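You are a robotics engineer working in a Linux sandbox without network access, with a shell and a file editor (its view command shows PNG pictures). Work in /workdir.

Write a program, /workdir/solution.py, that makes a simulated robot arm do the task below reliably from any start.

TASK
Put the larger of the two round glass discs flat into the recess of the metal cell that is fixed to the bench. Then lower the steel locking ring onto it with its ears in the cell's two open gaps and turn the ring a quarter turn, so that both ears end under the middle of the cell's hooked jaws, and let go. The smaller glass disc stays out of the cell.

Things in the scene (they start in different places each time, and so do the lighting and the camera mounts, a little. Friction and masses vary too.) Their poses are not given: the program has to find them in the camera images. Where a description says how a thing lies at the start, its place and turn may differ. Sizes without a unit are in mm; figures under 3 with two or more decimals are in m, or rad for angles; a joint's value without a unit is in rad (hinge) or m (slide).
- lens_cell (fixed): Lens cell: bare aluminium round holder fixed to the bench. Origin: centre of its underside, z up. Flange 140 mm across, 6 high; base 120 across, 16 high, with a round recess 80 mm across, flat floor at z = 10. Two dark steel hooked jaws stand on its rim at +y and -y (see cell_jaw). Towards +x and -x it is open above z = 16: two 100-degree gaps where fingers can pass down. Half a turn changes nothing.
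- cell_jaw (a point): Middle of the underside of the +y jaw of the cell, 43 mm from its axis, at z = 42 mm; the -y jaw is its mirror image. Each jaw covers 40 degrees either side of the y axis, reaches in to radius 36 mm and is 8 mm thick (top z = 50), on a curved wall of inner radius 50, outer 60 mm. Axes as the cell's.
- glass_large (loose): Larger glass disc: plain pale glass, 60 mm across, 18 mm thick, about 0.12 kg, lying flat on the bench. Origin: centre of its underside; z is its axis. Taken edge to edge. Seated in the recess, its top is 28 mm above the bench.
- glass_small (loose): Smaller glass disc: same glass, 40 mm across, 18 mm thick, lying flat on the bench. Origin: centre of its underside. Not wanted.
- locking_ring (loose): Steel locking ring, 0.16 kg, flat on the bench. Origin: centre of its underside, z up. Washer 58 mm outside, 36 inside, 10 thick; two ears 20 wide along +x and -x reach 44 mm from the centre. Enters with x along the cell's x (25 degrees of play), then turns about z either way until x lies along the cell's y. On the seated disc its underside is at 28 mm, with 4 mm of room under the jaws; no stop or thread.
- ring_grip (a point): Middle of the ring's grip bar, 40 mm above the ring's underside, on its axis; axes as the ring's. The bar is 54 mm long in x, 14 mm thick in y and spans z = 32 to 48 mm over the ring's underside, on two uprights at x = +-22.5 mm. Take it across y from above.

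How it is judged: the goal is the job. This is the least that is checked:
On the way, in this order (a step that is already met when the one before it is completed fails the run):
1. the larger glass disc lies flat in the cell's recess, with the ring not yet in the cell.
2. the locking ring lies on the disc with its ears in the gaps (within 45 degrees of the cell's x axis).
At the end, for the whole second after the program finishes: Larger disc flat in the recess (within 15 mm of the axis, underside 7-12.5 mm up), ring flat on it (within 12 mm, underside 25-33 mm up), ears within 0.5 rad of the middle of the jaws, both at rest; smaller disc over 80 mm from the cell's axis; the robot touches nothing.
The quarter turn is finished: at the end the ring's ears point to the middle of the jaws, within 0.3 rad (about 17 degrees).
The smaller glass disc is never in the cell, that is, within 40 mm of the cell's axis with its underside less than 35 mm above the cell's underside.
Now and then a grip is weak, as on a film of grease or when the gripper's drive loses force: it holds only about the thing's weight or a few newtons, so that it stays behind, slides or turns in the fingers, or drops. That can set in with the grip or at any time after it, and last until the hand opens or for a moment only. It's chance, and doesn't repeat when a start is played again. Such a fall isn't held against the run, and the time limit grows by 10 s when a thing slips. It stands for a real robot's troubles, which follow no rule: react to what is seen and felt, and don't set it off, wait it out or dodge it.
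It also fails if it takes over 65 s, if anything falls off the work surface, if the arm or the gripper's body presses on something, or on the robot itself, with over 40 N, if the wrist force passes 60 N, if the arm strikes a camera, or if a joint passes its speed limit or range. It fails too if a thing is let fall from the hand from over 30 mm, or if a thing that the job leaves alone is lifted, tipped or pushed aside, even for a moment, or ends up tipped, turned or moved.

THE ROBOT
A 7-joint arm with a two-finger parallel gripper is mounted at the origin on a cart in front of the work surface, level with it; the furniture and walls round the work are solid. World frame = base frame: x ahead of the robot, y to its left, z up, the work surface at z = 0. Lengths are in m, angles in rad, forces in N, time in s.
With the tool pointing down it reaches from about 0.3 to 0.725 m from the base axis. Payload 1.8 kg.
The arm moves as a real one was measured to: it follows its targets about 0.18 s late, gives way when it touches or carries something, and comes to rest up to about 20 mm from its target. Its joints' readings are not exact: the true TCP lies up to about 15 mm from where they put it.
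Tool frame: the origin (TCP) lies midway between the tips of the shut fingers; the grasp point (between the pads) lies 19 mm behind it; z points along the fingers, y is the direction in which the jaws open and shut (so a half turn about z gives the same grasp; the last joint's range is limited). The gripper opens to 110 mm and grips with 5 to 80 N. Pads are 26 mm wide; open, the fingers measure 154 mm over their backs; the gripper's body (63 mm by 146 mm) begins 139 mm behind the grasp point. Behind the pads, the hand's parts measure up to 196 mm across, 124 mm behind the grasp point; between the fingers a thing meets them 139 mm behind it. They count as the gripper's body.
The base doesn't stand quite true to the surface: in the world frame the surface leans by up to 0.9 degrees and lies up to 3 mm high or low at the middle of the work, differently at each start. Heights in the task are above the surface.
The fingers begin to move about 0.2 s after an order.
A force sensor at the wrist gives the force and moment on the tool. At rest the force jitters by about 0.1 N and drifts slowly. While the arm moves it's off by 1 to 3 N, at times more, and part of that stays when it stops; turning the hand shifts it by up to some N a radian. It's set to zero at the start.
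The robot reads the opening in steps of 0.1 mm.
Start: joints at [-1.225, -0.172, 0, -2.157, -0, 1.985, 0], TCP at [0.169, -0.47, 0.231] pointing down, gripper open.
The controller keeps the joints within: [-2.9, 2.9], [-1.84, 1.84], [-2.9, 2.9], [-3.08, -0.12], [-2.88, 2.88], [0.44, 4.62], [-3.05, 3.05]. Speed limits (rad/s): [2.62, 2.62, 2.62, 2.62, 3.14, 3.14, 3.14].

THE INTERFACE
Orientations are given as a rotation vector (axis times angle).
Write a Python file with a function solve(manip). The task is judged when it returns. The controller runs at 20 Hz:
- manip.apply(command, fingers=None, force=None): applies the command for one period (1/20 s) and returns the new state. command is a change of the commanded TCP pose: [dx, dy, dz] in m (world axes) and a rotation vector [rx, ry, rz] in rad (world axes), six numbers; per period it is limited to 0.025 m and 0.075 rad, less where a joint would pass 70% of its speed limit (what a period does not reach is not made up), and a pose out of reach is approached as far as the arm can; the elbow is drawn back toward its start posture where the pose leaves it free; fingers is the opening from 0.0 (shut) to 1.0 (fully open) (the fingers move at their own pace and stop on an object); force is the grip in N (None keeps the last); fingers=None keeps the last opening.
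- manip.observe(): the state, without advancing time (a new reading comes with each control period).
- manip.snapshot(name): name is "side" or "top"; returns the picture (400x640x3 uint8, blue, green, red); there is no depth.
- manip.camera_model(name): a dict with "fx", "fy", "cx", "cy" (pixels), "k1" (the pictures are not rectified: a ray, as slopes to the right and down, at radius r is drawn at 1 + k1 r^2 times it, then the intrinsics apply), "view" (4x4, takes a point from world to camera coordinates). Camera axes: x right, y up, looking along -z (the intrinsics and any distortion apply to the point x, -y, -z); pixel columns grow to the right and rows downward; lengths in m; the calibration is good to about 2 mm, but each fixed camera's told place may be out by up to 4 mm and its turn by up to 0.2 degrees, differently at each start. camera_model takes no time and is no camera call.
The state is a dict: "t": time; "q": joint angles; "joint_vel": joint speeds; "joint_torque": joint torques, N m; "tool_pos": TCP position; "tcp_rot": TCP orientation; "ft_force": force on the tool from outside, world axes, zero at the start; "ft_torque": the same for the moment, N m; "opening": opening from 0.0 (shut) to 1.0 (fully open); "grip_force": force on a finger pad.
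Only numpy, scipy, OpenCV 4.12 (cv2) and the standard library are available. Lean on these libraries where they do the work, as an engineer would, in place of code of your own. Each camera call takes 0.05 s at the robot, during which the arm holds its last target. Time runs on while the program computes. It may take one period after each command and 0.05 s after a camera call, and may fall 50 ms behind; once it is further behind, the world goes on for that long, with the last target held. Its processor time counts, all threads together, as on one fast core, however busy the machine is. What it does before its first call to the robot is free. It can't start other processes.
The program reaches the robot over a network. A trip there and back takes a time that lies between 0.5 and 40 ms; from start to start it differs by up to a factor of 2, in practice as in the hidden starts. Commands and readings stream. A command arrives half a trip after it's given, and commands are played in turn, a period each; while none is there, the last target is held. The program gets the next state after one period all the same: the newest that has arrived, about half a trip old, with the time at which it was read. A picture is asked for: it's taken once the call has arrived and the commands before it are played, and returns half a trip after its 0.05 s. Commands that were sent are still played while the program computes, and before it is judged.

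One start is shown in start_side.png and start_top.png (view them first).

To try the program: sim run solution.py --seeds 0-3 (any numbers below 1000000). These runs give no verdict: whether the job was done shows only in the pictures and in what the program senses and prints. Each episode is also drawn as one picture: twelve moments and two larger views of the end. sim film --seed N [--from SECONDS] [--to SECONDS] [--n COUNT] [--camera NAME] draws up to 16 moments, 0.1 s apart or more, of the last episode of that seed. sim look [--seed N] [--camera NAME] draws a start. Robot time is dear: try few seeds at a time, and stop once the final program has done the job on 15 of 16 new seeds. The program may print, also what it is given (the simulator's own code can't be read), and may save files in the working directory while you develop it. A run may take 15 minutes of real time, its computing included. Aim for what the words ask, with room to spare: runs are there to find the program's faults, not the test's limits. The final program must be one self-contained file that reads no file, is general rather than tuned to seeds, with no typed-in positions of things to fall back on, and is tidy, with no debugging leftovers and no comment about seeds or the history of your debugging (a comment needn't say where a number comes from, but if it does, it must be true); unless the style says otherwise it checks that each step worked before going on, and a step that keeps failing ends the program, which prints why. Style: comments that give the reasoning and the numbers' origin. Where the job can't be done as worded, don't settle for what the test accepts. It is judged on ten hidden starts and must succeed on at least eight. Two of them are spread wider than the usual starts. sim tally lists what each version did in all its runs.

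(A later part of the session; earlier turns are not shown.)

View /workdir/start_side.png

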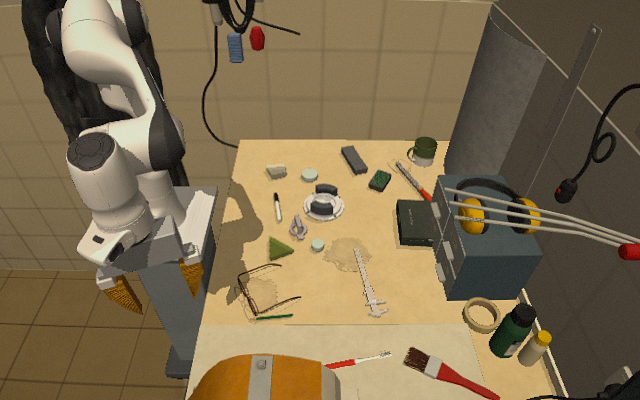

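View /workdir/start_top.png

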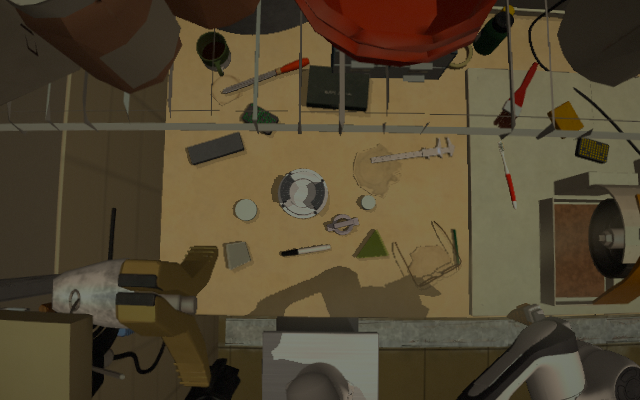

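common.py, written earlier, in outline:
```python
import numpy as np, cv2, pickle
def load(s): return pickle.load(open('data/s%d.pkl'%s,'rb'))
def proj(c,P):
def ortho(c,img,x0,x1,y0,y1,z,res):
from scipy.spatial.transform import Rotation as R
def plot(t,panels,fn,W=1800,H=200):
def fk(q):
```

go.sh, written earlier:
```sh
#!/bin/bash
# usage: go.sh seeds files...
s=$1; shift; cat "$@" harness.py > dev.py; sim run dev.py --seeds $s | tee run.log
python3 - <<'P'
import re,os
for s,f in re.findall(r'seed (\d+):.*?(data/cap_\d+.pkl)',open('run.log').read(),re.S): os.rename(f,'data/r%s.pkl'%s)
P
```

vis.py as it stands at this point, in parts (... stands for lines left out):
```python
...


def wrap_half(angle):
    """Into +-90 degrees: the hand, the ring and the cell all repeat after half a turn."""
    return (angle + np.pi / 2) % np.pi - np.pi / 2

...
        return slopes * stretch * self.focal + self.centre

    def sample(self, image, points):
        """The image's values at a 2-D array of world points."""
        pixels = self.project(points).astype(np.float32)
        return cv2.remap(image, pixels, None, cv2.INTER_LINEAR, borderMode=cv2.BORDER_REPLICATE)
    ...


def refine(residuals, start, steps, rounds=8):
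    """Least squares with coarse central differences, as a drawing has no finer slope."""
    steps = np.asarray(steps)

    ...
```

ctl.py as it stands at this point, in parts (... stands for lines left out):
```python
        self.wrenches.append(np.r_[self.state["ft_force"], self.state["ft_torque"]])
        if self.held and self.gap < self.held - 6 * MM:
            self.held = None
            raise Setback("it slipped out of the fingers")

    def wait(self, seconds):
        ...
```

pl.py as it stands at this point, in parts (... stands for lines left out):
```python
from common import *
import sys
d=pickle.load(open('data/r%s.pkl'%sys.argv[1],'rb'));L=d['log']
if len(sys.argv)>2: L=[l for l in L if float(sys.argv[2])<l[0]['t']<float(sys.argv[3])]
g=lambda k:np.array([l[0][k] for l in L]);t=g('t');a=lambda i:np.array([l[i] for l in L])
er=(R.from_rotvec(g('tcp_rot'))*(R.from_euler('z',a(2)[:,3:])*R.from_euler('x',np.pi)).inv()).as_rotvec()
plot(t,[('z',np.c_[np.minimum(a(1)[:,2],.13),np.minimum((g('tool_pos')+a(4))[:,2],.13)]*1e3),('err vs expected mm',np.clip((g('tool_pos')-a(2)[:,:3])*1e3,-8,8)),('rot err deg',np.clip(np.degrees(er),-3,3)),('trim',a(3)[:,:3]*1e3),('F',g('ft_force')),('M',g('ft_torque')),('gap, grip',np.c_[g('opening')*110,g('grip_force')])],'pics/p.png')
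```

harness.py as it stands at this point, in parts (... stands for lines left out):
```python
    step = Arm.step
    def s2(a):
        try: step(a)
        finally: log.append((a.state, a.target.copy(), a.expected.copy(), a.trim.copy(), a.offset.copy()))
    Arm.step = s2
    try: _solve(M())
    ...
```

```bash
cd /workdir; cat > solution.py <<'E'
"""Seat the larger glass disc in the lens cell and lock it with the ring.

The fits are tighter than the arm is accurate: the disc passes the jaws with 6 mm a
side and the ring's ears clear the wall by 5 mm, while the readings may be 15 mm out.
So the parts and the hand's own fingers are all measured in the side camera, whose
mounting error then cancels, and a light touch supplies the depth that it can't see.

Each part is handled in a loop of look, act, look again. The next action depends only
on where the part is then seen, so the same code recovers from a slip or a drop.
"""

from collections import deque, namedtuple

import cv2
import numpy as np
from scipy.ndimage import distance_transform_edt, map_coordinates
from scipy.optimize import least_squares
from scipy.spatial.transform import Rotation

cv2.setNumThreads(1)  # every thread's time is charged, so more of them gain nothing

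MM = 1e-3
UP = np.array([0.0, 0.0, 1.0])
QUARTER = np.pi / 2

# Heights above the cell's underside, from the task.
FLOOR, RIM, DISC_TOP, JAW_TOP = 10 * MM, 16 * MM, 28 * MM, 50 * MM


class Setback(Exception):
    """A step went wrong in a way that a fresh look and another try may mend."""


class Failure(Exception):
    """The job can't be finished."""


def heading(angle):
    return np.array([np.cos(angle), np.sin(angle), 0.0])


def wrap_half(angle):
    """Into +-90 degrees: the hand, the ring and the cell all repeat after half a turn."""
    return (angle + QUARTER) % np.pi - QUARTER


def placed(points, pose):
    """A thing's own points in the world. A pose is (x, y, z, yaw) throughout."""
    return points @ np.array([heading(pose[3]), heading(pose[3] + QUARTER), UP]) + pose[:3]


def above(pose, height, yaw):
    return np.r_[pose[:3] + height * UP, yaw]


# ---------------------------------------------------------------------------
# Shapes, written in the task's millimetres and degrees
# ---------------------------------------------------------------------------

def arc(radius, start=0, stop=360, count=25):
    angles = np.radians(np.linspace(start, stop, count))
    return radius * np.c_[np.cos(angles), np.sin(angles)]


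def prism(outline, bottom, top):
    return np.array([(x, y, z) for x, y in outline for z in (bottom, top)]) * MM


def box(x0, x1, half_y, bottom, top):
    return prism([(x, y) for x in (x0, x1) for y in (-half_y, half_y)], bottom, top)


def sectors(inner, outer, start, stop, count, bottom, top):
    cuts = np.linspace(start, stop, count + 1)
    return [prism(np.r_[arc(inner, a, b, 2), arc(outer, a, b, 3)], bottom, top)
            for a, b in zip(cuts, cuts[1:])]


def segments(line, height):
    """A level polyline as pairs of end points."""
    points = np.c_[line, np.full(len(line), height)] * MM
    return np.stack([points[:-1], points[1:]], 1)


class Shape:
    """A union of convex pieces, with the yaws worth trying in a coarse search."""

    def __init__(self, pieces, yaw_steps=1):
        self.points = np.vstack(pieces)
        ends = np.cumsum([len(piece) for piece in pieces])
        self.pieces = [slice(a, b) for a, b in zip(np.r_[0, ends], ends)]
        self.yaws = np.arange(yaw_steps) * np.pi / yaw_steps


CELL = Shape([prism(arc(70), 0, 6), prism(arc(60), 6, 16)]
             + sectors(50, 60, 50, 130, 3, 16, 42) + sectors(36, 60, 50, 130, 3, 42, 50)
             + sectors(50, 60, 230, 310, 3, 16, 42) + sectors(36, 60, 230, 310, 3, 42, 50),
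             yaw_steps=6)

# edges: the upper edges, which show even against the grey cell.
# width: what the fingers close on; open_gap, release_gap: their gap before and after.
# top, ledge, grip: heights over the part's underside of its top, of the surface that
# the open fingertips land on, and of the fingertips when gripping.
# seat: the height of its underside in the cell.
Part = namedtuple("Part", "name shape edges width open_gap release_gap top ledge grip seat")

# The tips go nearly to the bench, for the most pad on the 18 mm edge. That takes them
# into the 80 mm recess, where a 26 mm wide tip has room to open by only 4 mm a side.
DISC = Part("disc", Shape([prism(arc(30), 0, 18)]), segments(arc(30, count=41), 18),
            width=60 * MM, open_gap=86 * MM, release_gap=67 * MM,
            top=18 * MM, ledge=0.0, grip=3 * MM, seat=FLOOR)

# At a 42 mm gap the tips land on the washer (36 to 58 across) and stay within the
# ring's own footprint. Gripping at 18 mm puts the bar near the middle of the pads.
RING = Part("ring",
            Shape(sectors(18, 29, 0, 360, 12, 0, 10)
                  + [box(26, 44, 10, 0, 10), box(-44, -26, 10, 0, 10), box(18, 27, 7, 10, 32),
                     box(-27, -18, 7, 10, 32), box(-27, 27, 7, 32, 48)], yaw_steps=12),
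            np.vstack([segments(np.linspace((-27, y), (27, y), 17), 48) for y in (-7, 7)]
                      + [segments(np.linspace((x, -7), (x, 7), 4), 48) for x in (-27, 27)]
                      + [segments(arc(29, a, a + 130, 13), 10) for a in (25, 205)]),
            width=14 * MM, open_gap=42 * MM, release_gap=36 * MM,
            top=48 * MM, ledge=10 * MM, grip=18 * MM, seat=DISC_TOP)

# A finger's wedge and root as (thickness, distance behind the tip), measured from
# side-camera pictures of the hand, as were the mounts below.
FINGER = ([(0, 0), (1, 0), (13, 20), (22, 40), (29, 60), (33, 75), (0, 75)],
          [(0, 75), (38, 75), (38, 118), (0, 118)])


def hand_shapes(gap):
    """The orange fingers, and the grey parts that may hide them, in the tool frame."""
    half = gap / MM / 2
    fingers = [np.array([(x, side * (half + y), -z) for y, z in outline for x in (-13, 13)]) * MM
               for side in (-1, 1) for outline in FINGER]
    mounts = [prism([(x, side * (half + y)) for x in (-17, 17) for y in (9, 43)], -160, -118)
              for side in (-1, 1)]
    return Shape(fingers), Shape(mounts + [box(-31.5, 31.5, 73, -260, -158)])


# ---------------------------------------------------------------------------
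# Vision
# ---------------------------------------------------------------------------

def grid(xs, ys, zs):
    return np.stack(np.meshgrid(xs, ys, zs, indexing="ij"), -1)


# The searched part of the bench: all that the arm reaches, at about a pixel a step.
STEP = 3 * MM
BENCH = grid(np.arange(0.24, 0.84, STEP), np.arange(-0.51, 0.51, STEP), [0.0])[:, :, 0]


def dilate(image, size):
    form = cv2.MORPH_ELLIPSE if size > 3 else cv2.MORPH_RECT
    return cv2.dilate(image, cv2.getStructuringElement(form, (size, size)))


def silhouette(shape, pixels, size):
    """How much of each pixel a shape covers: drawn four times finer, then averaged."""
    canvas = np.zeros((4 * size[1], 4 * size[0]), np.uint8)
    corners = np.rint((4 * pixels + 1.5) * 16).astype(np.int32)
    for piece in shape.pieces:
        cv2.fillConvexPoly(canvas, cv2.convexHull(corners[piece]), 255, shift=4)
    return cv2.resize(canvas, tuple(size), interpolation=cv2.INTER_AREA) / np.float32(255)


def refine(residuals, start, steps):
    """Least squares with coarse central differences, as a drawing has no finer slope."""
    def scaled(u):
        return residuals(start + u * steps)

    def slopes(u):
        return np.stack([(scaled(u + e) - scaled(u - e)) / 2 for e in np.eye(len(u))], 1)

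    fit = least_squares(scaled, np.zeros(len(steps)), slopes, x_scale=5.0, max_nfev=8, ftol=3e-3)
    return start + fit.x * steps


class Camera:
    def __init__(self, model):
        self.view = np.array(model["view"], float)
        self.focal = np.array([model["fx"], model["fy"]])
        self.centre = np.array([model["cx"], model["cy"]])
        self.k1 = model["k1"]

    def project(self, points):
        p = points @ self.view[:3, :3].T + self.view[:3, 3]
        slopes = p[..., :2] / p[..., 2:] * (-1, 1)
        stretch = 1 + self.k1 * (slopes[..., :1] ** 2 + slopes[..., 1:] ** 2)
        return slopes * stretch * self.focal + self.centre

    def sample(self, image, points):
        """The image's values at a 2-D array of world points."""
        return cv2.remap(image, self.project(points).astype(np.float32), None,
                         cv2.INTER_LINEAR, borderMode=cv2.BORDER_REPLICATE)

    def ray(self, points):
        """The step along the line of sight that raises a point by one unit."""
        towards = np.linalg.inv(self.view)[:3, 3] - points
        return towards / towards[..., 2:]

    def shift(self, offset):
        """From now on see every point as if it lay further by this offset."""
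        self.view[:3, 3] += self.view[:3, :3] @ offset


class Window:
    """The patch of a camera's image round some world points."""

    def __init__(self, camera, points, margin):
        pixels = camera.project(points)
        self.camera = camera
        self.corner = np.floor(pixels.min(0)) - margin
        self.size = (np.ceil(pixels.max(0)) + margin + 1 - self.corner).astype(int)

    def cut(self, image):
        return cv2.warpAffine(image, np.c_[np.eye(2), -self.corner], tuple(self.size),
                              flags=cv2.INTER_NEAREST, borderMode=cv2.BORDER_REPLICATE)

    def draw(self, shape, points):
        drawn = silhouette(shape, self.camera.project(points) - self.corner, self.size)
        return cv2.GaussianBlur(drawn, (5, 5), 0.8)


class Picture:
    """An image split into bench and grey things.

    The bench is yellowish and the parts are not. Blue's share of the colour, taken in
    logs, hardly changes in shadow and was 0.15 to 0.5 higher on the parts than on the
    bench in the lightings I looked at.
    """

    def __init__(self, camera, image):
        self.camera = camera
        self.log = np.log(image.astype(np.float32) + 4)  # +4 tames the noise near black
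        blue, green, red = cv2.split(self.log)
        self.light = (blue + green + red) / 3
        chroma = blue - (green + red) / 2
        # The bench's own level is a median over twice the cell's width, kept near the
        # overall level so that the furniture and the arm don't drag it.
        chroma -= np.median(camera.sample(chroma, BENCH[::4, ::4]))
        coarse = np.clip(chroma[::4, ::4] * 200 + 128.5, 118, 138).astype(np.uint8)
        bench = (cv2.medianBlur(coarse, 27).astype(np.float32) - 128) / 200
        self.chroma = chroma - cv2.resize(bench, chroma.shape[::-1])
        # An edge lies at half the contrast of whatever is next to it.
        nearby = dilate(cv2.GaussianBlur(self.chroma, (3, 3), 0.6), 3)
        self.grey = np.clip((self.chroma / np.maximum(nearby, 0.16) - 0.2) / 0.6, 0, 1)
        # A grey run longer than the cell (about 55 pixels) is furniture, above all the
        # rack's rail under the top camera, and says nothing of what lies behind it.
        rails = cv2.morphologyEx(np.uint8(self.grey > 0.5), cv2.MORPH_OPEN, np.ones((1, 121)))
        self.usable = 1 - dilate(rails, 3).astype(np.float32)

    def clutter(self):
        """1 on all that isn't bench: grey things, strongly coloured ones, thin dark ones."""
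        thin = cv2.morphologyEx(self.light, cv2.MORPH_BLACKHAT, np.ones((3, 3))) > 0.3
        return dilate(np.float32((self.grey > 0.5) | (self.chroma < -0.22) | thin), 3)


def candidates(shape, pictures, count):
    """Rough poses on the bench where both cameras show the shape's silhouette."""
    level = shape.points[:, 2].mean()
    middle = BENCH.mean((0, 1))
    half = int(np.abs(shape.points).max() / STEP) + 12
    maps = [p.camera.sample(p.grey * p.usable, BENCH + level * UP) for p in pictures]
    scores = np.zeros((len(shape.yaws),) + BENCH.shape[:2], np.float32)
    for score, yaw in zip(scores, shape.yaws):
        points = placed(shape.points, np.r_[middle, yaw])
        for picture, seen in zip(pictures, maps):
            flat = points + picture.camera.ray(points) * (level - points[:, 2:]) - middle
            inside = silhouette(shape, flat[:, 1::-1] / STEP + half, (2 * half + 1,) * 2)
            band = dilate(inside, 7) - inside
            # Widened by a step, because the cameras disagree by some millimetres.
            score += dilate(cv2.filter2D(seen, -1, inside / inside.sum() - band / band.sum()), 3)
    best = cv2.GaussianBlur(scores.max(0), (3, 3), 0)
    for _ in range(count):
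        column, row = cv2.minMaxLoc(best)[3]
        yield np.r_[BENCH[row, column], shape.yaws[scores[:, row, column].argmax()]]
        cv2.circle(best, (column, row), 12, -2, -1)


# agreement: 1 if the shape is all grey and the band round it all bench, in both views.
# top_shift: how much further along x the top camera sees it than the side camera does.
Fit = namedtuple("Fit", "pose agreement top_shift")


def fit_silhouette(shape, pictures, guess):
    """Refine a pose to a fraction of a pixel. Pictures always come as (side, top)."""
    windows = [Window(p.camera, placed(shape.points, guess), 6) for p in pictures]
    seen = [cv2.GaussianBlur(w.cut(p.grey), (5, 5), 0.7) for w, p in zip(windows, pictures)]
    usable = [w.cut(p.usable) for w, p in zip(windows, pictures)]
    # Pixels deep in grey count little, or a grey neighbour would draw the shape over.
    weights = [u * (0.1 + 0.9 * dilate(1 - s, 3)) for u, s in zip(usable, seen)]

    def drawings(v):
        points = placed(shape.points, v)
        return windows[0].draw(shape, points), windows[1].draw(shape, points + (v[4], 0, 0))

    def residuals(v):
        misfit = [((d - s) * w).ravel() for d, s, w in zip(drawings(v), seen, weights)]
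        tether = [(v[2] - guess[2]) / 0.01, v[3] - guess[3], v[4] / 0.01]
        return np.concatenate(misfit + [tether])

    v = refine(residuals, np.r_[guess, 0], [MM, MM, MM, 0.03, MM])
    agreement = []
    for drawn, grey, use in zip(drawings(v), seen, usable):
        inside = np.float32(drawn > 0.5)
        band = dilate(inside, 5) - inside
        # Unusable pixels are excused, but only up to 60% of an area.
        agreement.append(sum((area * use * right).sum() / max((area * use).sum(), 0.4 * area.sum(), 1)
                             for area, right in ((inside, grey > 0.5), (band, grey <= 0.5))) - 1)
    return Fit(v[:4], np.mean(agreement), v[4])


def find_on_bench(shape, pictures):
    fits = [fit_silhouette(shape, pictures, guess) for guess in candidates(shape, pictures, 4)]
    return max(fits, key=lambda fit: fit.agreement)


def jaw_yaw(pictures, centre):
    """The cell's yaw from its dark jaws, of which the silhouette shows too little."""
    angles = np.radians(np.arange(0, 360, 2))
    yaws = np.radians(np.arange(-90, 90))
    radii = np.arange(40, 57, 2)[:, None, None] * MM
    points = centre + JAW_TOP * UP + radii * np.array([heading(a) for a in angles])
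    light = sum(p.camera.sample(p.light, points).mean(0) for p in pictures)
    past_end = np.abs(wrap_half(angles - yaws[:, None] - QUARTER)) - np.radians(40)
    # The steps at the jaws' ends count most: shadows also darken the broad areas.
    pattern = np.tanh(past_end / 0.04) * (0.3 + np.exp(-(past_end / 0.2) ** 2))
    return yaws[(pattern @ (light - light.mean())).argmax()]


EDGE_ANGLES = np.arange(12) * np.pi / 12


def new_edges(now, before):
    """Per direction, how clearly an edge runs there now that didn't before, at twice the size."""
    def strength(log):
        # Glass differs from aluminium mostly in tint, so tint counts fourfold.
        image = cv2.GaussianBlur(4 * log - 3 * log.mean(2, keepdims=True), (3, 3), 0.5)
        down, right = np.gradient(cv2.resize(image, None, fx=2, fy=2, interpolation=cv2.INTER_CUBIC),
                                  axis=(0, 1))
        tensor = np.stack([(a * b).mean(2) for a, b in ((right, right), (right, down), (down, down))])
        c, s = np.cos(EDGE_ANGLES), np.sin(EDGE_ANGLES)
        across = np.sqrt(np.abs(np.tensordot(np.float32([s * s, -2 * s * c, c * c]).T, tensor, 1)))
        return across - np.roll(across, len(EDGE_ANGLES) // 2, 0)

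    # Saturating makes a complete faint outline beat a few strong shadow edges.
    fresh = np.maximum(np.minimum(strength(now), strength(now - before)), 0)
    return fresh ** 2 / (fresh ** 2 + 0.03 ** 2)


def find_at_cell(part, pictures, references, cell):
    """A part in or on the cell, where it has no silhouette, by the edges that it adds.

    Returns the best upright pose and the share of the part's edges seen there.
    """
    span = np.arange(-96, 97, 1.5) * MM
    places = cell[:3] + grid(span, span, np.arange(0, 53, 2) * MM).reshape(-1, 3)
    yaws = cell[3] + np.radians(np.arange(0, 180, 5) if part is RING else np.zeros(1))
    views = []
    for picture, reference in zip(pictures, references):
        camera, reach = picture.camera, 44  # half pixels; no edge is further from the origin
        pixels = camera.project(places)
        window = Window(camera, places[np.r_[pixels.argmin(0), pixels.argmax(0)]], reach // 2 + 1)
        edges = new_edges(window.cut(picture.log), window.cut(reference.log))
        width, height = 2 * window.size - 2 * reach
        scores = np.zeros((len(yaws), height, width), np.float32)
        for score, yaw in zip(scores, yaws):
            pose = above(cell, part.seat, yaw)
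            ends = 2 * (camera.project(placed(part.edges, pose)) - camera.project(pose[:3]))
            along = ends[:, 1] - ends[:, 0]
            bins = np.rint(np.arctan2(along[:, 1], along[:, 0]) / EDGE_ANGLES[1]).astype(int)
            for (x, y), k in zip(np.rint(ends.mean(1) + reach).astype(int), bins % len(EDGE_ANGLES)):
                score += edges[k, y:y + height, x:x + width]
        columns, rows = np.rint(2 * (pixels - window.corner) + 0.5 - reach).astype(int).T
        views.append((scores.reshape(len(yaws), -1) / len(part.edges), rows * width + columns))
    # Only places that do well at some yaw in each view need trying at every yaw.
    short = np.argpartition(sum(scores.max(0)[index] for scores, index in views), -3000)[-3000:]
    table = np.mean([scores[:, index[short]] for scores, index in views], 0)
    turn, place = np.unravel_index(table.argmax(), table.shape)
    return np.r_[places[short[place]], yaws[turn]], table.max()


def soften(mask, image):
    """Sub-pixel edges for a mask: where a pixel's colour lies between those either side."""
    inner, outer = 1 - dilate(1 - mask, 3), dilate(mask, 3)

    def colour_near(area, reach):
        return (cv2.GaussianBlur(image * area[..., None], (0, 0), reach)
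                / (cv2.GaussianBlur(area, (0, 0), reach)[..., None] + 1e-9))

    behind = colour_near(1 - outer, 1.0)
    contrast = colour_near(inner + 0.05 * mask, 1.5) - behind
    share = ((image - behind) * contrast).sum(2) / ((contrast ** 2).sum(2) + 1)
    return np.clip(share, np.maximum(inner, 0.5 * mask), outer)


def find_fingers(camera, image, position, rotation, gap):
    """The level shift from the supposed TCP to the seen one, and the misfit per area."""
    fingers, body = hand_shapes(gap)
    points, body_points = (rotation.apply(shape.points) + position for shape in (fingers, body))
    search = 11  # pixels, some 30 mm: the errors of the arm and the camera together
    window = Window(camera, points, search + 3)
    patch = window.cut(image).astype(np.float32)
    # The fingers are both yellower and redder than the bench. Shadows may be redder and
    # green things yellower, so neither is enough alone.
    bench = np.median(np.diff(np.log(camera.sample(image, BENCH[::8, ::8]) + np.float32(4))), (0, 1))
    yellower, redder = cv2.split(np.diff(np.log(patch + 4)) - bench)
    orange = np.minimum(yellower + np.minimum(redder, yellower), 4 * redder + 0.1)
    smooth = cv2.medianBlur(orange, 3)

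    inside = window.draw(fingers, points) * (1 - window.draw(body, body_points))
    band = dilate(inside, 5) - inside
    pattern = (inside / inside.sum() - band / band.sum())[search:-search, search:-search]
    best = cv2.minMaxLoc(cv2.matchTemplate(smooth, pattern, cv2.TM_CCORR))[3]
    per_metre = (camera.project(position + np.eye(3)[:2] * MM) - camera.project(position)).T / MM
    rough = np.r_[np.linalg.solve(per_metre, np.array(best) - search), 0]

    # The threshold is local, because glare can pale one finger and not the other.
    mask = np.float32(orange > np.maximum(0.38 * dilate(smooth, 5), 0.12))
    seen = cv2.GaussianBlur(soften(mask, patch), (5, 5), 0.7)
    drawn = window.draw(fingers, points + rough)
    weight = dilate(drawn, 5) * (1 - dilate(window.draw(body, body_points + rough), 5))

    def residuals(shift):
        return ((window.draw(fingers, points + np.r_[shift, 0]) - seen) * weight).ravel()

    shift = refine(residuals, rough[:2], [MM, MM])
    return np.r_[shift, 0], (residuals(shift) ** 2).sum() / (drawn * weight).sum()


def roomiest_yaw(disc, pictures, cell, on_bench):
    """The hand's yaw for taking the disc that keeps the fingers off its neighbours."""
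    span = np.arange(-100, 101, 2) * MM
    points = disc[:3] + grid(span, span, [3 * MM])[:, :, 0]
    # A thing's footprint is covered in both views; the rack and parallax only in one.
    taken = np.all([p.camera.sample(p.clutter(), points) > 0.5 for p in pictures], 0)
    taken &= np.linalg.norm(points - disc[:3], axis=2) > 39 * MM  # the disc itself, blurred
    if not on_bench:
        # The fingers may come down on the cell's low parts; only the jaws are in the way.
        x, y, _ = np.moveaxis(points - cell[:3], -1, 0)
        radius, bearing = np.hypot(x, y), wrap_half(np.arctan2(y, x) - cell[3] - QUARTER)
        jaws = (np.abs(radius - 48 * MM) < 12 * MM) & (np.abs(bearing) < np.radians(40))
        taken = taken & (radius > 78 * MM) | jaws
    taken[0, 0] = True  # the distance transform needs something to measure from
    room = 2 * MM * (distance_transform_edt(~taken) - distance_transform_edt(taken))
    # The open fingers' outline over their lowest 25 mm.
    fingers = grid([-13, -6, 0, 6, 13], [-58, -50, -43, 43, 50, 58], [0]).reshape(-1, 3) * MM

    def merit(turn):
        spots = placed(fingers, np.r_[0, 0, 0, cell[3] + QUARTER + turn])[:, :2]
        clearance = map_coordinates(room, (spots.T - span[0]) / (2 * MM), order=1).min()
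        return min(clearance, 15 * MM) - 2 * MM * abs(turn)

    # With room enough, take it at the yaw at which it goes into the cell.
    return cell[3] + QUARTER + max(np.radians(np.arange(-90, 90, 5)), key=merit)


# ---------------------------------------------------------------------------
# The arm
# ---------------------------------------------------------------------------

PERIOD = 0.05
MAX_GAP = 110 * MM
GRIP_FORCE = 40.0  # N, mid-range: 25 times the heavier part's weight
TOUCH_FORCE = 3.0  # N; the vertical reading wanders by about 1 N in a slow descent

# The Franka arm's modified DH rows (a, d, twist in quarter turns), which reproduce this
# arm's TCP readings. The last joint is left out: its axis passes through the TCP.
LINKS = [(0, 0.333, 0), (0, 0, -1), (0, 0.316, 1), (0.0825, 0, 1), (-0.0825, 0.384, -1), (0, 0, 1)]


class HandEye:
    """Learns the offset from the TCP as read to the TCP as the cameras see the scene.

    In a free-air test, constant joint errors plus a constant shift explained the
    sightings to about 0.6 mm. They are the prior of a Gaussian process here, with a
    local term for what each thing's own measured height may be out by.
    """

    def __init__(self):
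        self.rows = np.zeros((0, len(LINKS) + 3))
        self.directions = self.places = np.zeros((0, 3))
        self.values = self.weights = np.zeros(0)

    @staticmethod
    def modes(state):
        """The TCP's shift for a typical error of each joint (7 mrad) and of the view (6 mm)."""
        frame, columns = np.eye(4), []
        for (a, d, twist), angle in zip(LINKS, state["q"]):
            c, s, flat = np.cos(angle), np.sin(angle), 1 - abs(twist)
            frame = frame @ [[c, -s, 0, a], [s * flat, c * flat, -twist, -d * twist],
                             [s * twist, c * twist, flat, d * flat], [0, 0, 0, 1]]
            columns.append(np.cross(frame[:3, 2], state["tool_pos"] - frame[:3, 3]))
        return np.c_[0.007 * np.transpose(columns), 6 * MM * np.eye(3)]

    def local(self, place):
        return (1.5 * MM) ** 2 * np.exp(-((self.places - place) ** 2).sum(-1) / 0.15 ** 2)

    def offset(self, state):
        return (self.modes(state) @ self.rows.T
                + self.directions.T * self.local(state["tool_pos"])) @ self.weights

    def add(self, state, directions, offset):
        """Take in a measured offset, of which only the given directions are known."""
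        self.rows = np.r_[self.rows, directions @ self.modes(state)]
        self.directions = np.r_[self.directions, directions]
        self.places = np.r_[self.places, [state["tool_pos"]] * len(directions)]
        self.values = np.r_[self.values, directions @ offset]
        covariance = (self.rows @ self.rows.T + (0.6 * MM) ** 2 * np.eye(len(self.values))
                      + self.directions @ self.directions.T * self.local(self.places[:, None]))
        self.weights = np.linalg.solve(covariance, self.values)


def pointing_down(yaw):
    return Rotation.from_rotvec(np.pi * heading(yaw / 2))


class Arm:
    """Drives the downward-pointing hand to `target`, a pose in the cameras' scene."""

    # Fitted to logged moves, the arm is a spring of about 8.5 rad/s that trails its
    # command by 0.22 s and sticks within some 4 mm of it. The position gains were tuned
    # on that model; the sticking gain adds to the integral gain while an axis is stuck.
    LAG = 0.22
    PROPORTIONAL, DERIVATIVE, INTEGRAL, STICKING = 0.3, 0.08, 2.0, 6.0
    MAX_TRIM = np.repeat([30 * MM, 0.08], 3)  # room for the 20 mm the arm may fall short

    def __init__(self, manip):
        self.manip = manip
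        self.state = manip.observe()
        self.hand_eye = HandEye()
        self.offset = np.zeros(3)
        self.sent_position, self.sent_rotation = self.position, self.rotation
        self.target = np.r_[self.position, self.yaw]
        self.history = deque([np.r_[self.time, self.target]], 8)  # times and wanted readings
        self.trim, self.error, self.velocity = np.zeros(6), np.zeros(6), np.zeros(3)
        self.wrenches = deque([np.zeros(6)], 5)
        self.wanted_gap = MAX_GAP
        self.held_gap = None  # the gap read on closing, while a part is held
        self.press = None  # a vertical force reading to keep, in place of a height

    @property
    def time(self):
        return self.state["t"]

    @property
    def position(self):
        return self.state["tool_pos"] + self.offset

    @property
    def rotation(self):
        return Rotation.from_rotvec(self.state["tcp_rot"])

    @property
    def yaw(self):
        x, y, _ = self.rotation.apply((1, 0, 0))
        return np.arctan2(y, x)

    @property
    def gap(self):
        return self.state["opening"] * MAX_GAP

    def correction(self, wanted):
        """What to add to the command so that the readings follow it, LAG behind."""
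        self.history.append(np.r_[self.time, wanted])
        times, *courses = np.transpose(self.history)
        due = np.array([np.interp(self.time - self.LAG, times, course) for course in courses])
        error = np.r_[due[:3] - self.state["tool_pos"],
                      (pointing_down(due[3]) * self.rotation.inv()).as_rotvec()]
        if self.press is not None:
            # The arm yields roughly 1 mm per N, so this closes in about half a second.
            error[2] = 0
            self.trim[2] += 0.1 * MM * np.clip(self.wrenches[-1][2] - self.press, -5, 5)
        rate = self.INTEGRAL * error
        rate[:3] += self.STICKING * (np.abs(self.velocity) < 2 * MM) * np.clip(error[:3], -2 * MM, 2 * MM)
        # Errors in fast moves pass by themselves; integrating them would overshoot.
        rate /= 1 + (np.linalg.norm((wanted - due)[:3]) / (25 * MM)) ** 2
        rate[5] /= 1 + ((wanted - due)[3] / 0.05) ** 2
        self.trim = np.clip(self.trim + rate * PERIOD, -self.MAX_TRIM, self.MAX_TRIM)
        change = np.r_[np.clip((error - self.error)[:3], -3 * MM, 3 * MM), 0, 0, 0]
        self.error = error
        return self.trim + self.PROPORTIONAL * error + self.DERIVATIVE * change / PERIOD

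    def step(self):
        """One control period. Raises a Setback at once if a held part is lost."""
        wanted = self.target - np.r_[self.offset, 0]
        correction = self.correction(wanted)
        shift = wanted[:3] + correction[:3] - self.sent_position
        turn = (Rotation.from_rotvec(correction[3:]) * pointing_down(wanted[3])
                * self.sent_rotation.inv()).as_rotvec()
        # Just inside the controller's limits, so that our sum stays equal to its own.
        shift /= max(1, np.linalg.norm(shift) / 0.0248)
        turn /= max(1, np.linalg.norm(turn) / 0.0745)
        self.sent_position = self.sent_position + shift
        self.sent_rotation = Rotation.from_rotvec(turn) * self.sent_rotation
        before = self.state["tool_pos"]
        self.state = self.manip.apply(np.r_[shift, turn], self.wanted_gap / MAX_GAP, GRIP_FORCE)
        self.velocity = (self.state["tool_pos"] - before) / PERIOD
        self.offset = self.hand_eye.offset(self.state)
        self.wrenches.append(np.r_[self.state["ft_force"], self.state["ft_torque"]])
        if self.held_gap is not None and self.gap < self.held_gap - 7 * MM:
            self.held_gap = None
            raise Setback("it slipped out of the fingers")

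    def wait(self, seconds):
        for _ in range(round(seconds / PERIOD)):
            self.step()

    def move(self, *poses):
        """Minimum-jerk legs through the poses, overlapped a little to round the corners."""
        start, overlap = self.target.copy(), 0.25
        legs = np.diff([start, *poses], axis=0)
        lengths, turns = np.linalg.norm(legs[:, :3], axis=1), np.abs(legs[:, 3])
        # Peaks of 0.45 m/s and 1.35 rad/s are 90% of the controller's limits, and
        # 1.3 m/s2 adds only an eighth to the load on the grip.
        spans = np.max([1.875 * lengths / 0.45, np.sqrt(5.8 * lengths / 1.3),
                        1.5 * turns / 1.35, np.sqrt(turns)], 0).clip(overlap)
        ends = np.cumsum(spans - overlap) + overlap
        for t in np.arange(PERIOD, ends[-1] + PERIOD, PERIOD):
            u = np.clip(1 + (t - ends) / spans, 0, 1)
            self.target = start + np.r_[(u ** 3 * (10 - 15 * u + 6 * u * u)) @ legs[:, :3],
                                        (u * u * (3 - 2 * u)) @ legs[:, 3]]
            self.step()

    def travel(self, pose, height):
        """Up, across no lower than the height, and down."""
        rise = np.r_[self.target[:2], max(height, self.target[2]), self.target[3]]
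        self.move(rise, np.r_[pose[:2], max(height, pose[2]), pose[3]], pose)

    def settle(self, tolerance, height_tolerance=5 * MM):
        """Wait, 1.5 s at most, until the hand is on target and nearly still."""
        for _ in range(30):
            self.step()
            miss = self.position - self.target[:3]
            if (np.hypot(*miss[:2]) < tolerance and abs(miss[2]) < height_tolerance
                    and np.linalg.norm(self.velocity) < 8 * MM):
                return
        if np.linalg.norm(miss) > 10 * MM:
            raise Setback("the hand did not reach its target")

    def calibrate(self, directions, position):
        self.hand_eye.add(self.state, directions, position - self.state["tool_pos"])
        self.offset = self.hand_eye.offset(self.state)

    def hold_height(self):
        """Take the present height as the target, forgetting the travel still owed."""
        self.target[2] = self.position[2]
        self.error[2] = 0
        for entry in self.history:
            entry[3] = self.state["tool_pos"][2]

    def lower(self, expected, lowest):
        """Descend until something is felt (True) or to the lowest height (False).

        The speed falls from 40 to 20 mm/s towards the expected contact.
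        """
        free = np.median(self.wrenches, 0)[2]
        # The bound on the target ends the descent even if the arm should stick unfelt.
        while self.position[2] > lowest and self.target[2] > lowest - 20 * MM:
            self.target[2] -= PERIOD * np.clip(2 * (self.position[2] - expected), 20 * MM, 40 * MM)
            self.step()
            if self.wrenches[-1][2] - free > TOUCH_FORCE:
                # A true contact stops the hand; a spike in the reading doesn't.
                self.step()
                if self.wrenches[-1][2] - free > TOUCH_FORCE / 2 or self.velocity[2] > -5 * MM:
                    self.hold_height()
                    return True
        self.hold_height()
        return False

    def open(self, gap):
        self.held_gap, self.wanted_gap = None, gap

    def close_on(self, width):
        self.wanted_gap = 0.0
        self.wait(0.35)  # the fingers start 0.2 s late
        for _ in range(20):
            before = self.gap
            self.step()
            if abs(self.gap - before) < 0.15 * MM:
                break
        # The pads give: at this force the gap read 2 to 4 mm under the part's width.
        if not -8 * MM < self.gap - width < 3 * MM:
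            raise Setback(f"the fingers closed to {self.gap / MM:.0f} mm, not {width / MM:.0f}")
        self.held_gap = self.gap


# ---------------------------------------------------------------------------
# The job
# ---------------------------------------------------------------------------

ATTEMPTS = 4
GOOD_SILHOUETTE, POOR_SILHOUETTE = 0.72, 0.5
GOOD_EDGES = 0.4


class Job:
    def __init__(self, manip):
        self.manip = manip
        self.cameras = {name: Camera(manip.camera_model(name)) for name in ("side", "top")}
        self.arm = Arm(manip)
        self.pictures = self.references = self.look()
        self.cell = None
        self.homes = {}  # where each part lay at the start
        self.unchanging = []  # per camera, the grey things that are not our parts
        self.in_hand = 0.0  # how far along the pads the held part's axis is from the TCP

    # ----- seeing and feeling -----

    def look(self):
        # Two frames each, to average some of the sensor noise away.
        return [Picture(camera, np.mean([self.manip.snapshot(name) for _ in range(2)], 0, np.float32))
                for name, camera in self.cameras.items()]

    def survey(self):
        def find(name, shape):
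            fit = find_on_bench(shape, self.pictures)
            if fit.agreement < POOR_SILHOUETTE:
                raise Failure(f"the {name} is not to be seen on the bench")
            return fit

        fit = find("cell", CELL)
        self.cameras["top"].shift((fit.top_shift, 0, 0))
        self.cell = np.r_[fit.pose[:3], jaw_yaw(self.pictures, fit.pose[:3])]
        self.homes = {part.name: find(part.name, part.shape).pose for part in (DISC, RING)}
        for picture in self.pictures:
            parts = np.zeros(picture.grey.shape, np.uint8)
            for part in (DISC, RING):
                pixels = picture.camera.project(placed(part.shape.points, self.homes[part.name]))
                cv2.fillConvexPoly(parts, cv2.convexHull(np.rint(pixels).astype(np.int32)), 1)
            self.unchanging.append(dilate(np.uint8(picture.grey > 0.5), 3) > dilate(parts, 7))

    def locate(self, part):
        """Draw the hand back and find the part: its pose, and whether it is flat on the bench."""
        arm = self.arm
        # At x = 0.31 the hand is at the near end of its reach and hides the work from
        # neither camera. The tips pass over the locked ring's bar, 76 mm high.
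        arm.travel(np.r_[0.31, arm.target[1], self.cell[2] + 0.12, arm.target[3]], self.cell[2] + 0.1)
        arm.wait(0.1)
        self.pictures = self.look()
        for picture, unchanging in zip(self.pictures, self.unchanging):
            picture.usable[unchanging] = 0
        fit = find_on_bench(part.shape, self.pictures)
        # The bench's lean accounts for up to 8 mm between two places half a metre apart.
        level = abs(fit.pose[2] - self.cell[2]) < 8 * MM
        if fit.agreement > GOOD_SILHOUETTE and level and self.off_axis(fit.pose) > 0.097:
            return fit.pose, True
        pose, share = find_at_cell(part, self.pictures, self.references, self.cell)
        print("DBG locate", part.name, fit.agreement.round(2), ((pose - self.cell) * (1e3, 1e3, 1e3, 57.3)).round(1), share)
        if share > GOOD_EDGES:
            return pose, False
        if fit.agreement > POOR_SILHOUETTE:
            return fit.pose, False
        raise Failure(f"the {part.name} is not to be seen lying upright, in the cell or on the bench")

    def off_axis(self, pose):
        return np.hypot(*(pose - self.cell)[:2])

    def seated(self, part, pose):
        # The recess leaves the disc 10 mm to move; the rest is measuring error.
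        return self.off_axis(pose) < 11.5 * MM and abs(pose[2] - self.cell[2] - part.seat) < 7 * MM

    def sight_fingers(self):
        """Correct the hand's position across the side camera's line of sight."""
        arm, camera = self.arm, self.cameras["side"]
        image = self.manip.snapshot("side")
        arm.state = self.manip.observe()
        shift, misfit = find_fingers(camera, image, arm.position, arm.rotation, arm.gap)
        print("DBG %.1f sight" % arm.time, (shift * 1e3).round(1), misfit.round(3))
        # Sound fits left a misfit of about 0.01; with a finger half missed it was 0.25.
        if not misfit < 0.07:
            return False
        arm.calibrate((np.eye(3) - np.outer(camera.ray(arm.position), UP))[:2], arm.position + shift)
        return True

    def calibrate_on(self, height, doubt):
        """Sight the fingers, then touch a surface of known height below them."""
        arm = self.arm
        arm.settle(4 * MM)
        if not self.sight_fingers():
            # Try against another background, and with the light from another angle.
            back = arm.target.copy()
            arm.travel(back + (0, 0, 0.06, -0.5 * np.sign(back[3])), back[2] + 0.06)
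            arm.settle(4 * MM)
            if not self.sight_fingers():
                raise Setback("the fingers can't be made out in the side camera")
            arm.travel(back, back[2])
        if np.hypot(*(arm.position - arm.target[:3])[:2]) > 5 * MM:
            arm.settle(4 * MM)
        if not arm.lower(height, height - doubt) or arm.position[2] > height + doubt:
            raise Setback("the fingertips did not land at the expected height")
        print("DBG %.1f touch %.1f" % (arm.time, (height - arm.position[2]) * 1e3))
        arm.calibrate(UP[None], height * UP)
        # Stay put while touching: the correction is made on the way up.
        arm.target[:3] = arm.position

    # ----- acting -----

    def hand_yaw(self, yaw, place):
        """The nearest yaw that gives this grasp and keeps the last joint within 2.7 rad."""
        options = wrap_half(yaw) + np.pi * np.arange(-1, 2)
        options = options[np.abs(options - np.arctan2(place[1], place[0])) < 2.7]
        return options[np.abs(options - self.arm.target[3]).argmin()]

    def holding_at(self, pose, height, yaw):
        """The hand's pose that puts the held part's axis over a place."""
        return above(pose[:3] - self.in_hand * heading(yaw), height, yaw)

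    def calibrate_at_cell(self):
        """Touch the rim through the gaps, which are wide enough for the uncorrected arm."""
        self.arm.open(96 * MM)  # the rim runs from 80 to 120 mm across
        hover = above(self.cell, 0.07, self.hand_yaw(self.cell[3] + QUARTER, self.cell))
        for _ in range(ATTEMPTS):
            try:
                self.arm.move(hover + (0, 0, 0.03, 0), hover)
                return self.calibrate_on(self.cell[2] + RIM, doubt=27 * MM)
            except Setback as setback:
                print(f"At the cell's rim: {setback}.")
        raise Failure("the hand could not be calibrated against the cell")

    def take(self, part, pose, on_bench):
        arm = self.arm
        yaw = roomiest_yaw(pose, self.pictures, self.cell, on_bench) if part is DISC else pose[3]
        yaw = self.hand_yaw(yaw, pose)
        arm.open(part.open_gap)
        arm.travel(above(pose, part.top + 12 * MM, yaw), self.cell[2] + JAW_TOP + 30 * MM)
        grip = above(pose, part.grip, yaw)
        if on_bench:
            self.calibrate_on(pose[2] + part.ledge, doubt=12 * MM)
        else:
            # What it rests on is unknown, so a touch would teach nothing; it only stops us.
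            arm.settle(2 * MM)
            if arm.lower(grip[2], grip[2] + MM):
                grip[2] = arm.position[2] + MM
                if grip[2] > pose[2] + part.top - 6 * MM:
                    raise Setback("the fingers were stopped above it")
        arm.move(grip)
        arm.settle(2 * MM, 2 * MM)
        arm.close_on(part.width)
        # Closing centres the part across the pads; along them it stays where it was.
        self.in_hand = (pose[:3] - arm.position) @ heading(yaw)
        print("DBG %.1f grip" % arm.time, ((arm.position - pose[:3]) * 1e3).round(1), round(arm.gap * 1e3, 1), round(arm.state["grip_force"]))

    def insert(self, part):
        """Carry the part over the cell and lower it to its seat.

        Returns the vertical force reading with the part hanging free.
        """
        arm, cell = self.arm, self.cell
        # With the disc it is the fingers that go down the gaps; with the ring, its ears.
        yaw = self.hand_yaw(cell[3] + (QUARTER if part is DISC else 0), cell)
        # 25 mm over the jaws allows for the arm's sag and a part that has slid down.
        arm.travel(self.holding_at(cell, JAW_TOP + part.grip + 18 * MM, yaw),
                   cell[2] + JAW_TOP + part.grip + 25 * MM)
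        seat = cell[2] + part.seat + part.grip
        # If it lands on a jaw, it can only be a little past the 6 mm of play.
        for aside in (0, 5 * MM, -5 * MM):
            if aside:
                clear = arm.position[2] + 6 * MM
                arm.travel(self.holding_at(cell[:3] + aside * heading(cell[3] + QUARTER),
                                           clear - cell[2], yaw), clear)
            arm.settle(2 * MM)
            hanging = np.median(arm.wrenches, 0)[2]
            if not arm.lower(seat, seat - 10 * MM):
                raise Setback("it met nothing at the height of its seat")
            print("DBG %.1f seat" % arm.time, ((arm.position + self.in_hand * heading(yaw) - np.r_[cell[:2], seat]) * 1e3).round(1))
            # Anywhere below the jaws' top will do: a part that has slid lands early.
            if arm.position[2] - part.grip < cell[2] + JAW_TOP - 0.3 * (JAW_TOP - part.seat):
                return hanging
        # It must be askew in the fingers. Letting go here would drop it, so put it back.
        home = self.homes[part.name]
        arm.travel(self.holding_at(home, part.grip + 35 * MM, self.hand_yaw(self.home_yaw(part), home)),
                   arm.position[2] + 20 * MM)
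        arm.settle(3 * MM)
        arm.lower(home[2] + part.grip, home[2] - 10 * MM)
        raise Setback("it would not pass the jaws")

    def home_yaw(self, part):
        home = self.homes[part.name]
        return roomiest_yaw(home, self.references, self.cell, True) if part is DISC else home[3]

    def turn_ring(self, press):
        """Turn the held ring about the cell's axis until its ears are under the jaws.

        A light press keeps it down on the disc, which is what leaves the ears their
        4 mm of headroom.
        """
        arm = self.arm
        start, height = arm.target.copy(), arm.target[2] - self.cell[2]
        angle = self.hand_yaw(self.cell[3] + QUARTER, self.cell) - start[3]
        arm.press = press
        arm.move(self.holding_at(self.cell, height, start[3]))
        if np.hypot(*(arm.position - arm.target[:3])[:2]) > 2 * MM:
            arm.settle(1.5 * MM)
        idle = np.median(arm.wrenches, 0)[5]
        # About 2 s for the quarter turn, and then the arm's lag.
        for u in np.r_[np.linspace(0, 1, 8 + round(21 * abs(angle))), np.ones(7)]:
            arm.target = self.holding_at(self.cell, height, start[3] + angle * u * u * (3 - 2 * u))
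            arm.step()
            # A free turn moved this reading by about 0.1 N m; 0.6 is 14 N on one ear.
            if abs(arm.wrenches[-1][5] - idle) > 0.6:
                arm.target[3] += wrap_half(arm.yaw - arm.target[3]) - 0.1 * np.sign(angle)
                arm.wait(0.4)
                raise Setback("it jammed while turning")
        print("DBG %.1f turned" % arm.time, ((arm.position + self.in_hand * heading(arm.yaw) - self.cell[:3]) * 1e3).round(1))

    def release(self, part):
        arm = self.arm
        if arm.press is not None:
            arm.press = None
            arm.hold_height()
        arm.open(max(part.release_gap, arm.wanted_gap, min(arm.gap + 8 * MM, MAX_GAP)))
        arm.wait(0.4)

    def work_on(self, part, done, act):
        """Act on a part and look at the result, until it is seen to be done."""
        pose, on_bench = self.homes[part.name], True
        for _ in range(ATTEMPTS):
            try:
                self.take(part, pose, on_bench)
                act(pose)
            except Setback as setback:
                print(f"{self.arm.time:.1f} s, {part.name}: {setback}.")
            self.release(part)
            pose, on_bench = self.locate(part)
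            print(f"{self.arm.time:.1f} s, {part.name}: seen {self.off_axis(pose) / MM:.0f} mm from "
                  f"the cell's axis, {(pose[2] - self.cell[2]) / MM:.0f} mm up.")
            if done(pose):
                return pose
        raise Failure(f"the {part.name} is still not in place after {ATTEMPTS} attempts")

    def seat_disc(self):
        self.work_on(DISC, lambda pose: self.seated(DISC, pose), lambda pose: self.insert(DISC))

    def lock_ring(self):
        def turn_left(pose):
            return abs(wrap_half(pose[3] - self.cell[3] - QUARTER))

        def locked(pose):
            return self.seated(RING, pose) and turn_left(pose) < 0.2  # the task allows 0.3

        def lock(pose):
            # A ring found on the disc already only needs turning. 2.5 N is its own
            # weight and about 1 N more.
            free = self.arm.wrenches[-1][2] - 1.5 if self.seated(RING, pose) else self.insert(RING)
            self.turn_ring(free + 2.5)

        return turn_left(self.work_on(RING, locked, lock))


def solve(manip):
    job = Job(manip)
    try:
        job.survey()
        job.calibrate_at_cell()
        job.seat_disc()
        short = job.lock_ring()
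    except Failure as failure:
        print(f"Stopped: {failure}.")
    else:
        print(f"Done: the ears are seen {np.degrees(short):.0f} degrees from the middle of the jaws.")
E
sed -i 's/a.expected.copy()/a.error.copy()/' harness.py
cat > pl.py <<'E'
from common import *
import sys
d=pickle.load(open('data/r%s.pkl'%sys.argv[1],'rb'));L=d['log']
if len(sys.argv)>2: L=[l for l in L if float(sys.argv[2])<l[0]['t']<float(sys.argv[3])]
g=lambda k:np.array([l[0][k] for l in L]);t=g('t');a=lambda i:np.array([l[i] for l in L])
plot(t,[('z',np.c_[np.minimum(a(1)[:,2],.13),np.minimum((g('tool_pos')+a(4))[:,2],.13)]*1e3),('err mm',np.clip(-a(2)[:,:3]*1e3,-8,8)),('rot err deg',np.clip(np.degrees(-a(2)[:,3:]),-3,3)),('trim',a(3)[:,:3]*1e3),('F',g('ft_force')),('M',g('ft_torque')),('gap, grip',np.c_[g('opening')*110,g('grip_force')])],'pics/p.png')
E
./go.sh 10-11 solution.py; python3 pl.py 10
```

View /workdir/pics/p.png

```text
seed 10: ran (34.98 s, 0.87 s of it while the program computed)
  peaks (forces smoothed over 0.04 s; joint_speed as a share of its limit): {'wrist_N': 6.47, 'joint_speed': 0.56}
  printed:
    DBG 4.9 sight [-5.8 11.2  0. ] 0.004
    DBG 7.7 touch -2.3
    DBG 10.2 sight [1.5 1.4 0. ] 0.006
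    DBG 11.3 touch -0.9
    DBG 12.3 grip [ 1.5 -0.7  2.7] 56.2 40
    DBG 16.6 seat [ 1.4 -0.3 -0.2]
    DBG locate disc 0.51 [-1.5 -1.5 12.   0. ] 0.42546532
    18.6 s, disc: seen 2 mm from the cell's axis, 12 mm up.
    DBG 20.7 sight [-0.1  1.9  0. ] 0.003
    DBG 22.3 touch 0.7
    DBG 24.0 grip [-0.1 -0.2 18.4] 11.6 40
    DBG 28.5 seat [0.3 0.  0.7]
    DBG 31.2 turned [-0.4 -0.  46. ]
    DBG locate ring 0.23 [ 0.   1.5 28.  90. ] 0.57958096
    33.1 s, ring: seen 1 mm from the cell's axis, 28 mm up.
    Done: the ears are seen 0 degrees from the middle of the jaws.
    data/cap_1799217244280094.pkl
seed 11: ran (35.71 s, 0.82 s of it while the program computed)
  peaks (forces smoothed over 0.04 s; joint_speed as a share of its limit): {'wrist_N': 6.41, 'joint_speed': 0.54}
  printed:
    DBG 5.0 sight [-5.2  7.6  0. ] 0.005
    DBG 7.3 touch -2.4
    DBG 9.4 sight [-0.5 -0.2  0. ] 0.006
    DBG 10.5 touch 0.2
    DBG 11.7 grip [1.3 0.9 2.2] 56.2 40
    DBG 16.2 seat [ 0.4 -0.3 -1. ]
    DBG locate disc 0.53 [ 1.5  1.5 10.   0. ] 0.5148301
    18.1 s, disc: seen 2 mm from the cell's axis, 10 mm up.
    DBG 20.7 sight [2.1 2.  0. ] 0.003
    DBG 22.3 touch -0.1
    DBG 24.3 grip [ 0.1  0.3 18.2] 11.6 40
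    DBG 28.7 seat [ 2.1  0.1 -0.2]
    DBG 32.0 turned [-0.1  0.3 46.5]
    DBG locate ring 0.22 [-1.5 -4.5 28.  90. ] 0.62145436
    33.8 s, ring: seen 5 mm from the cell's axis, 28 mm up.
    Done: the ears are seen 0 degrees from the middle of the jaws.
    data/cap_1799217249966783.pkl
seed 10 drawn, picture: /workdir/pics/film_36_10.png
seed 11 drawn, picture: /workdir/pics/film_36_11.png
2 run
```

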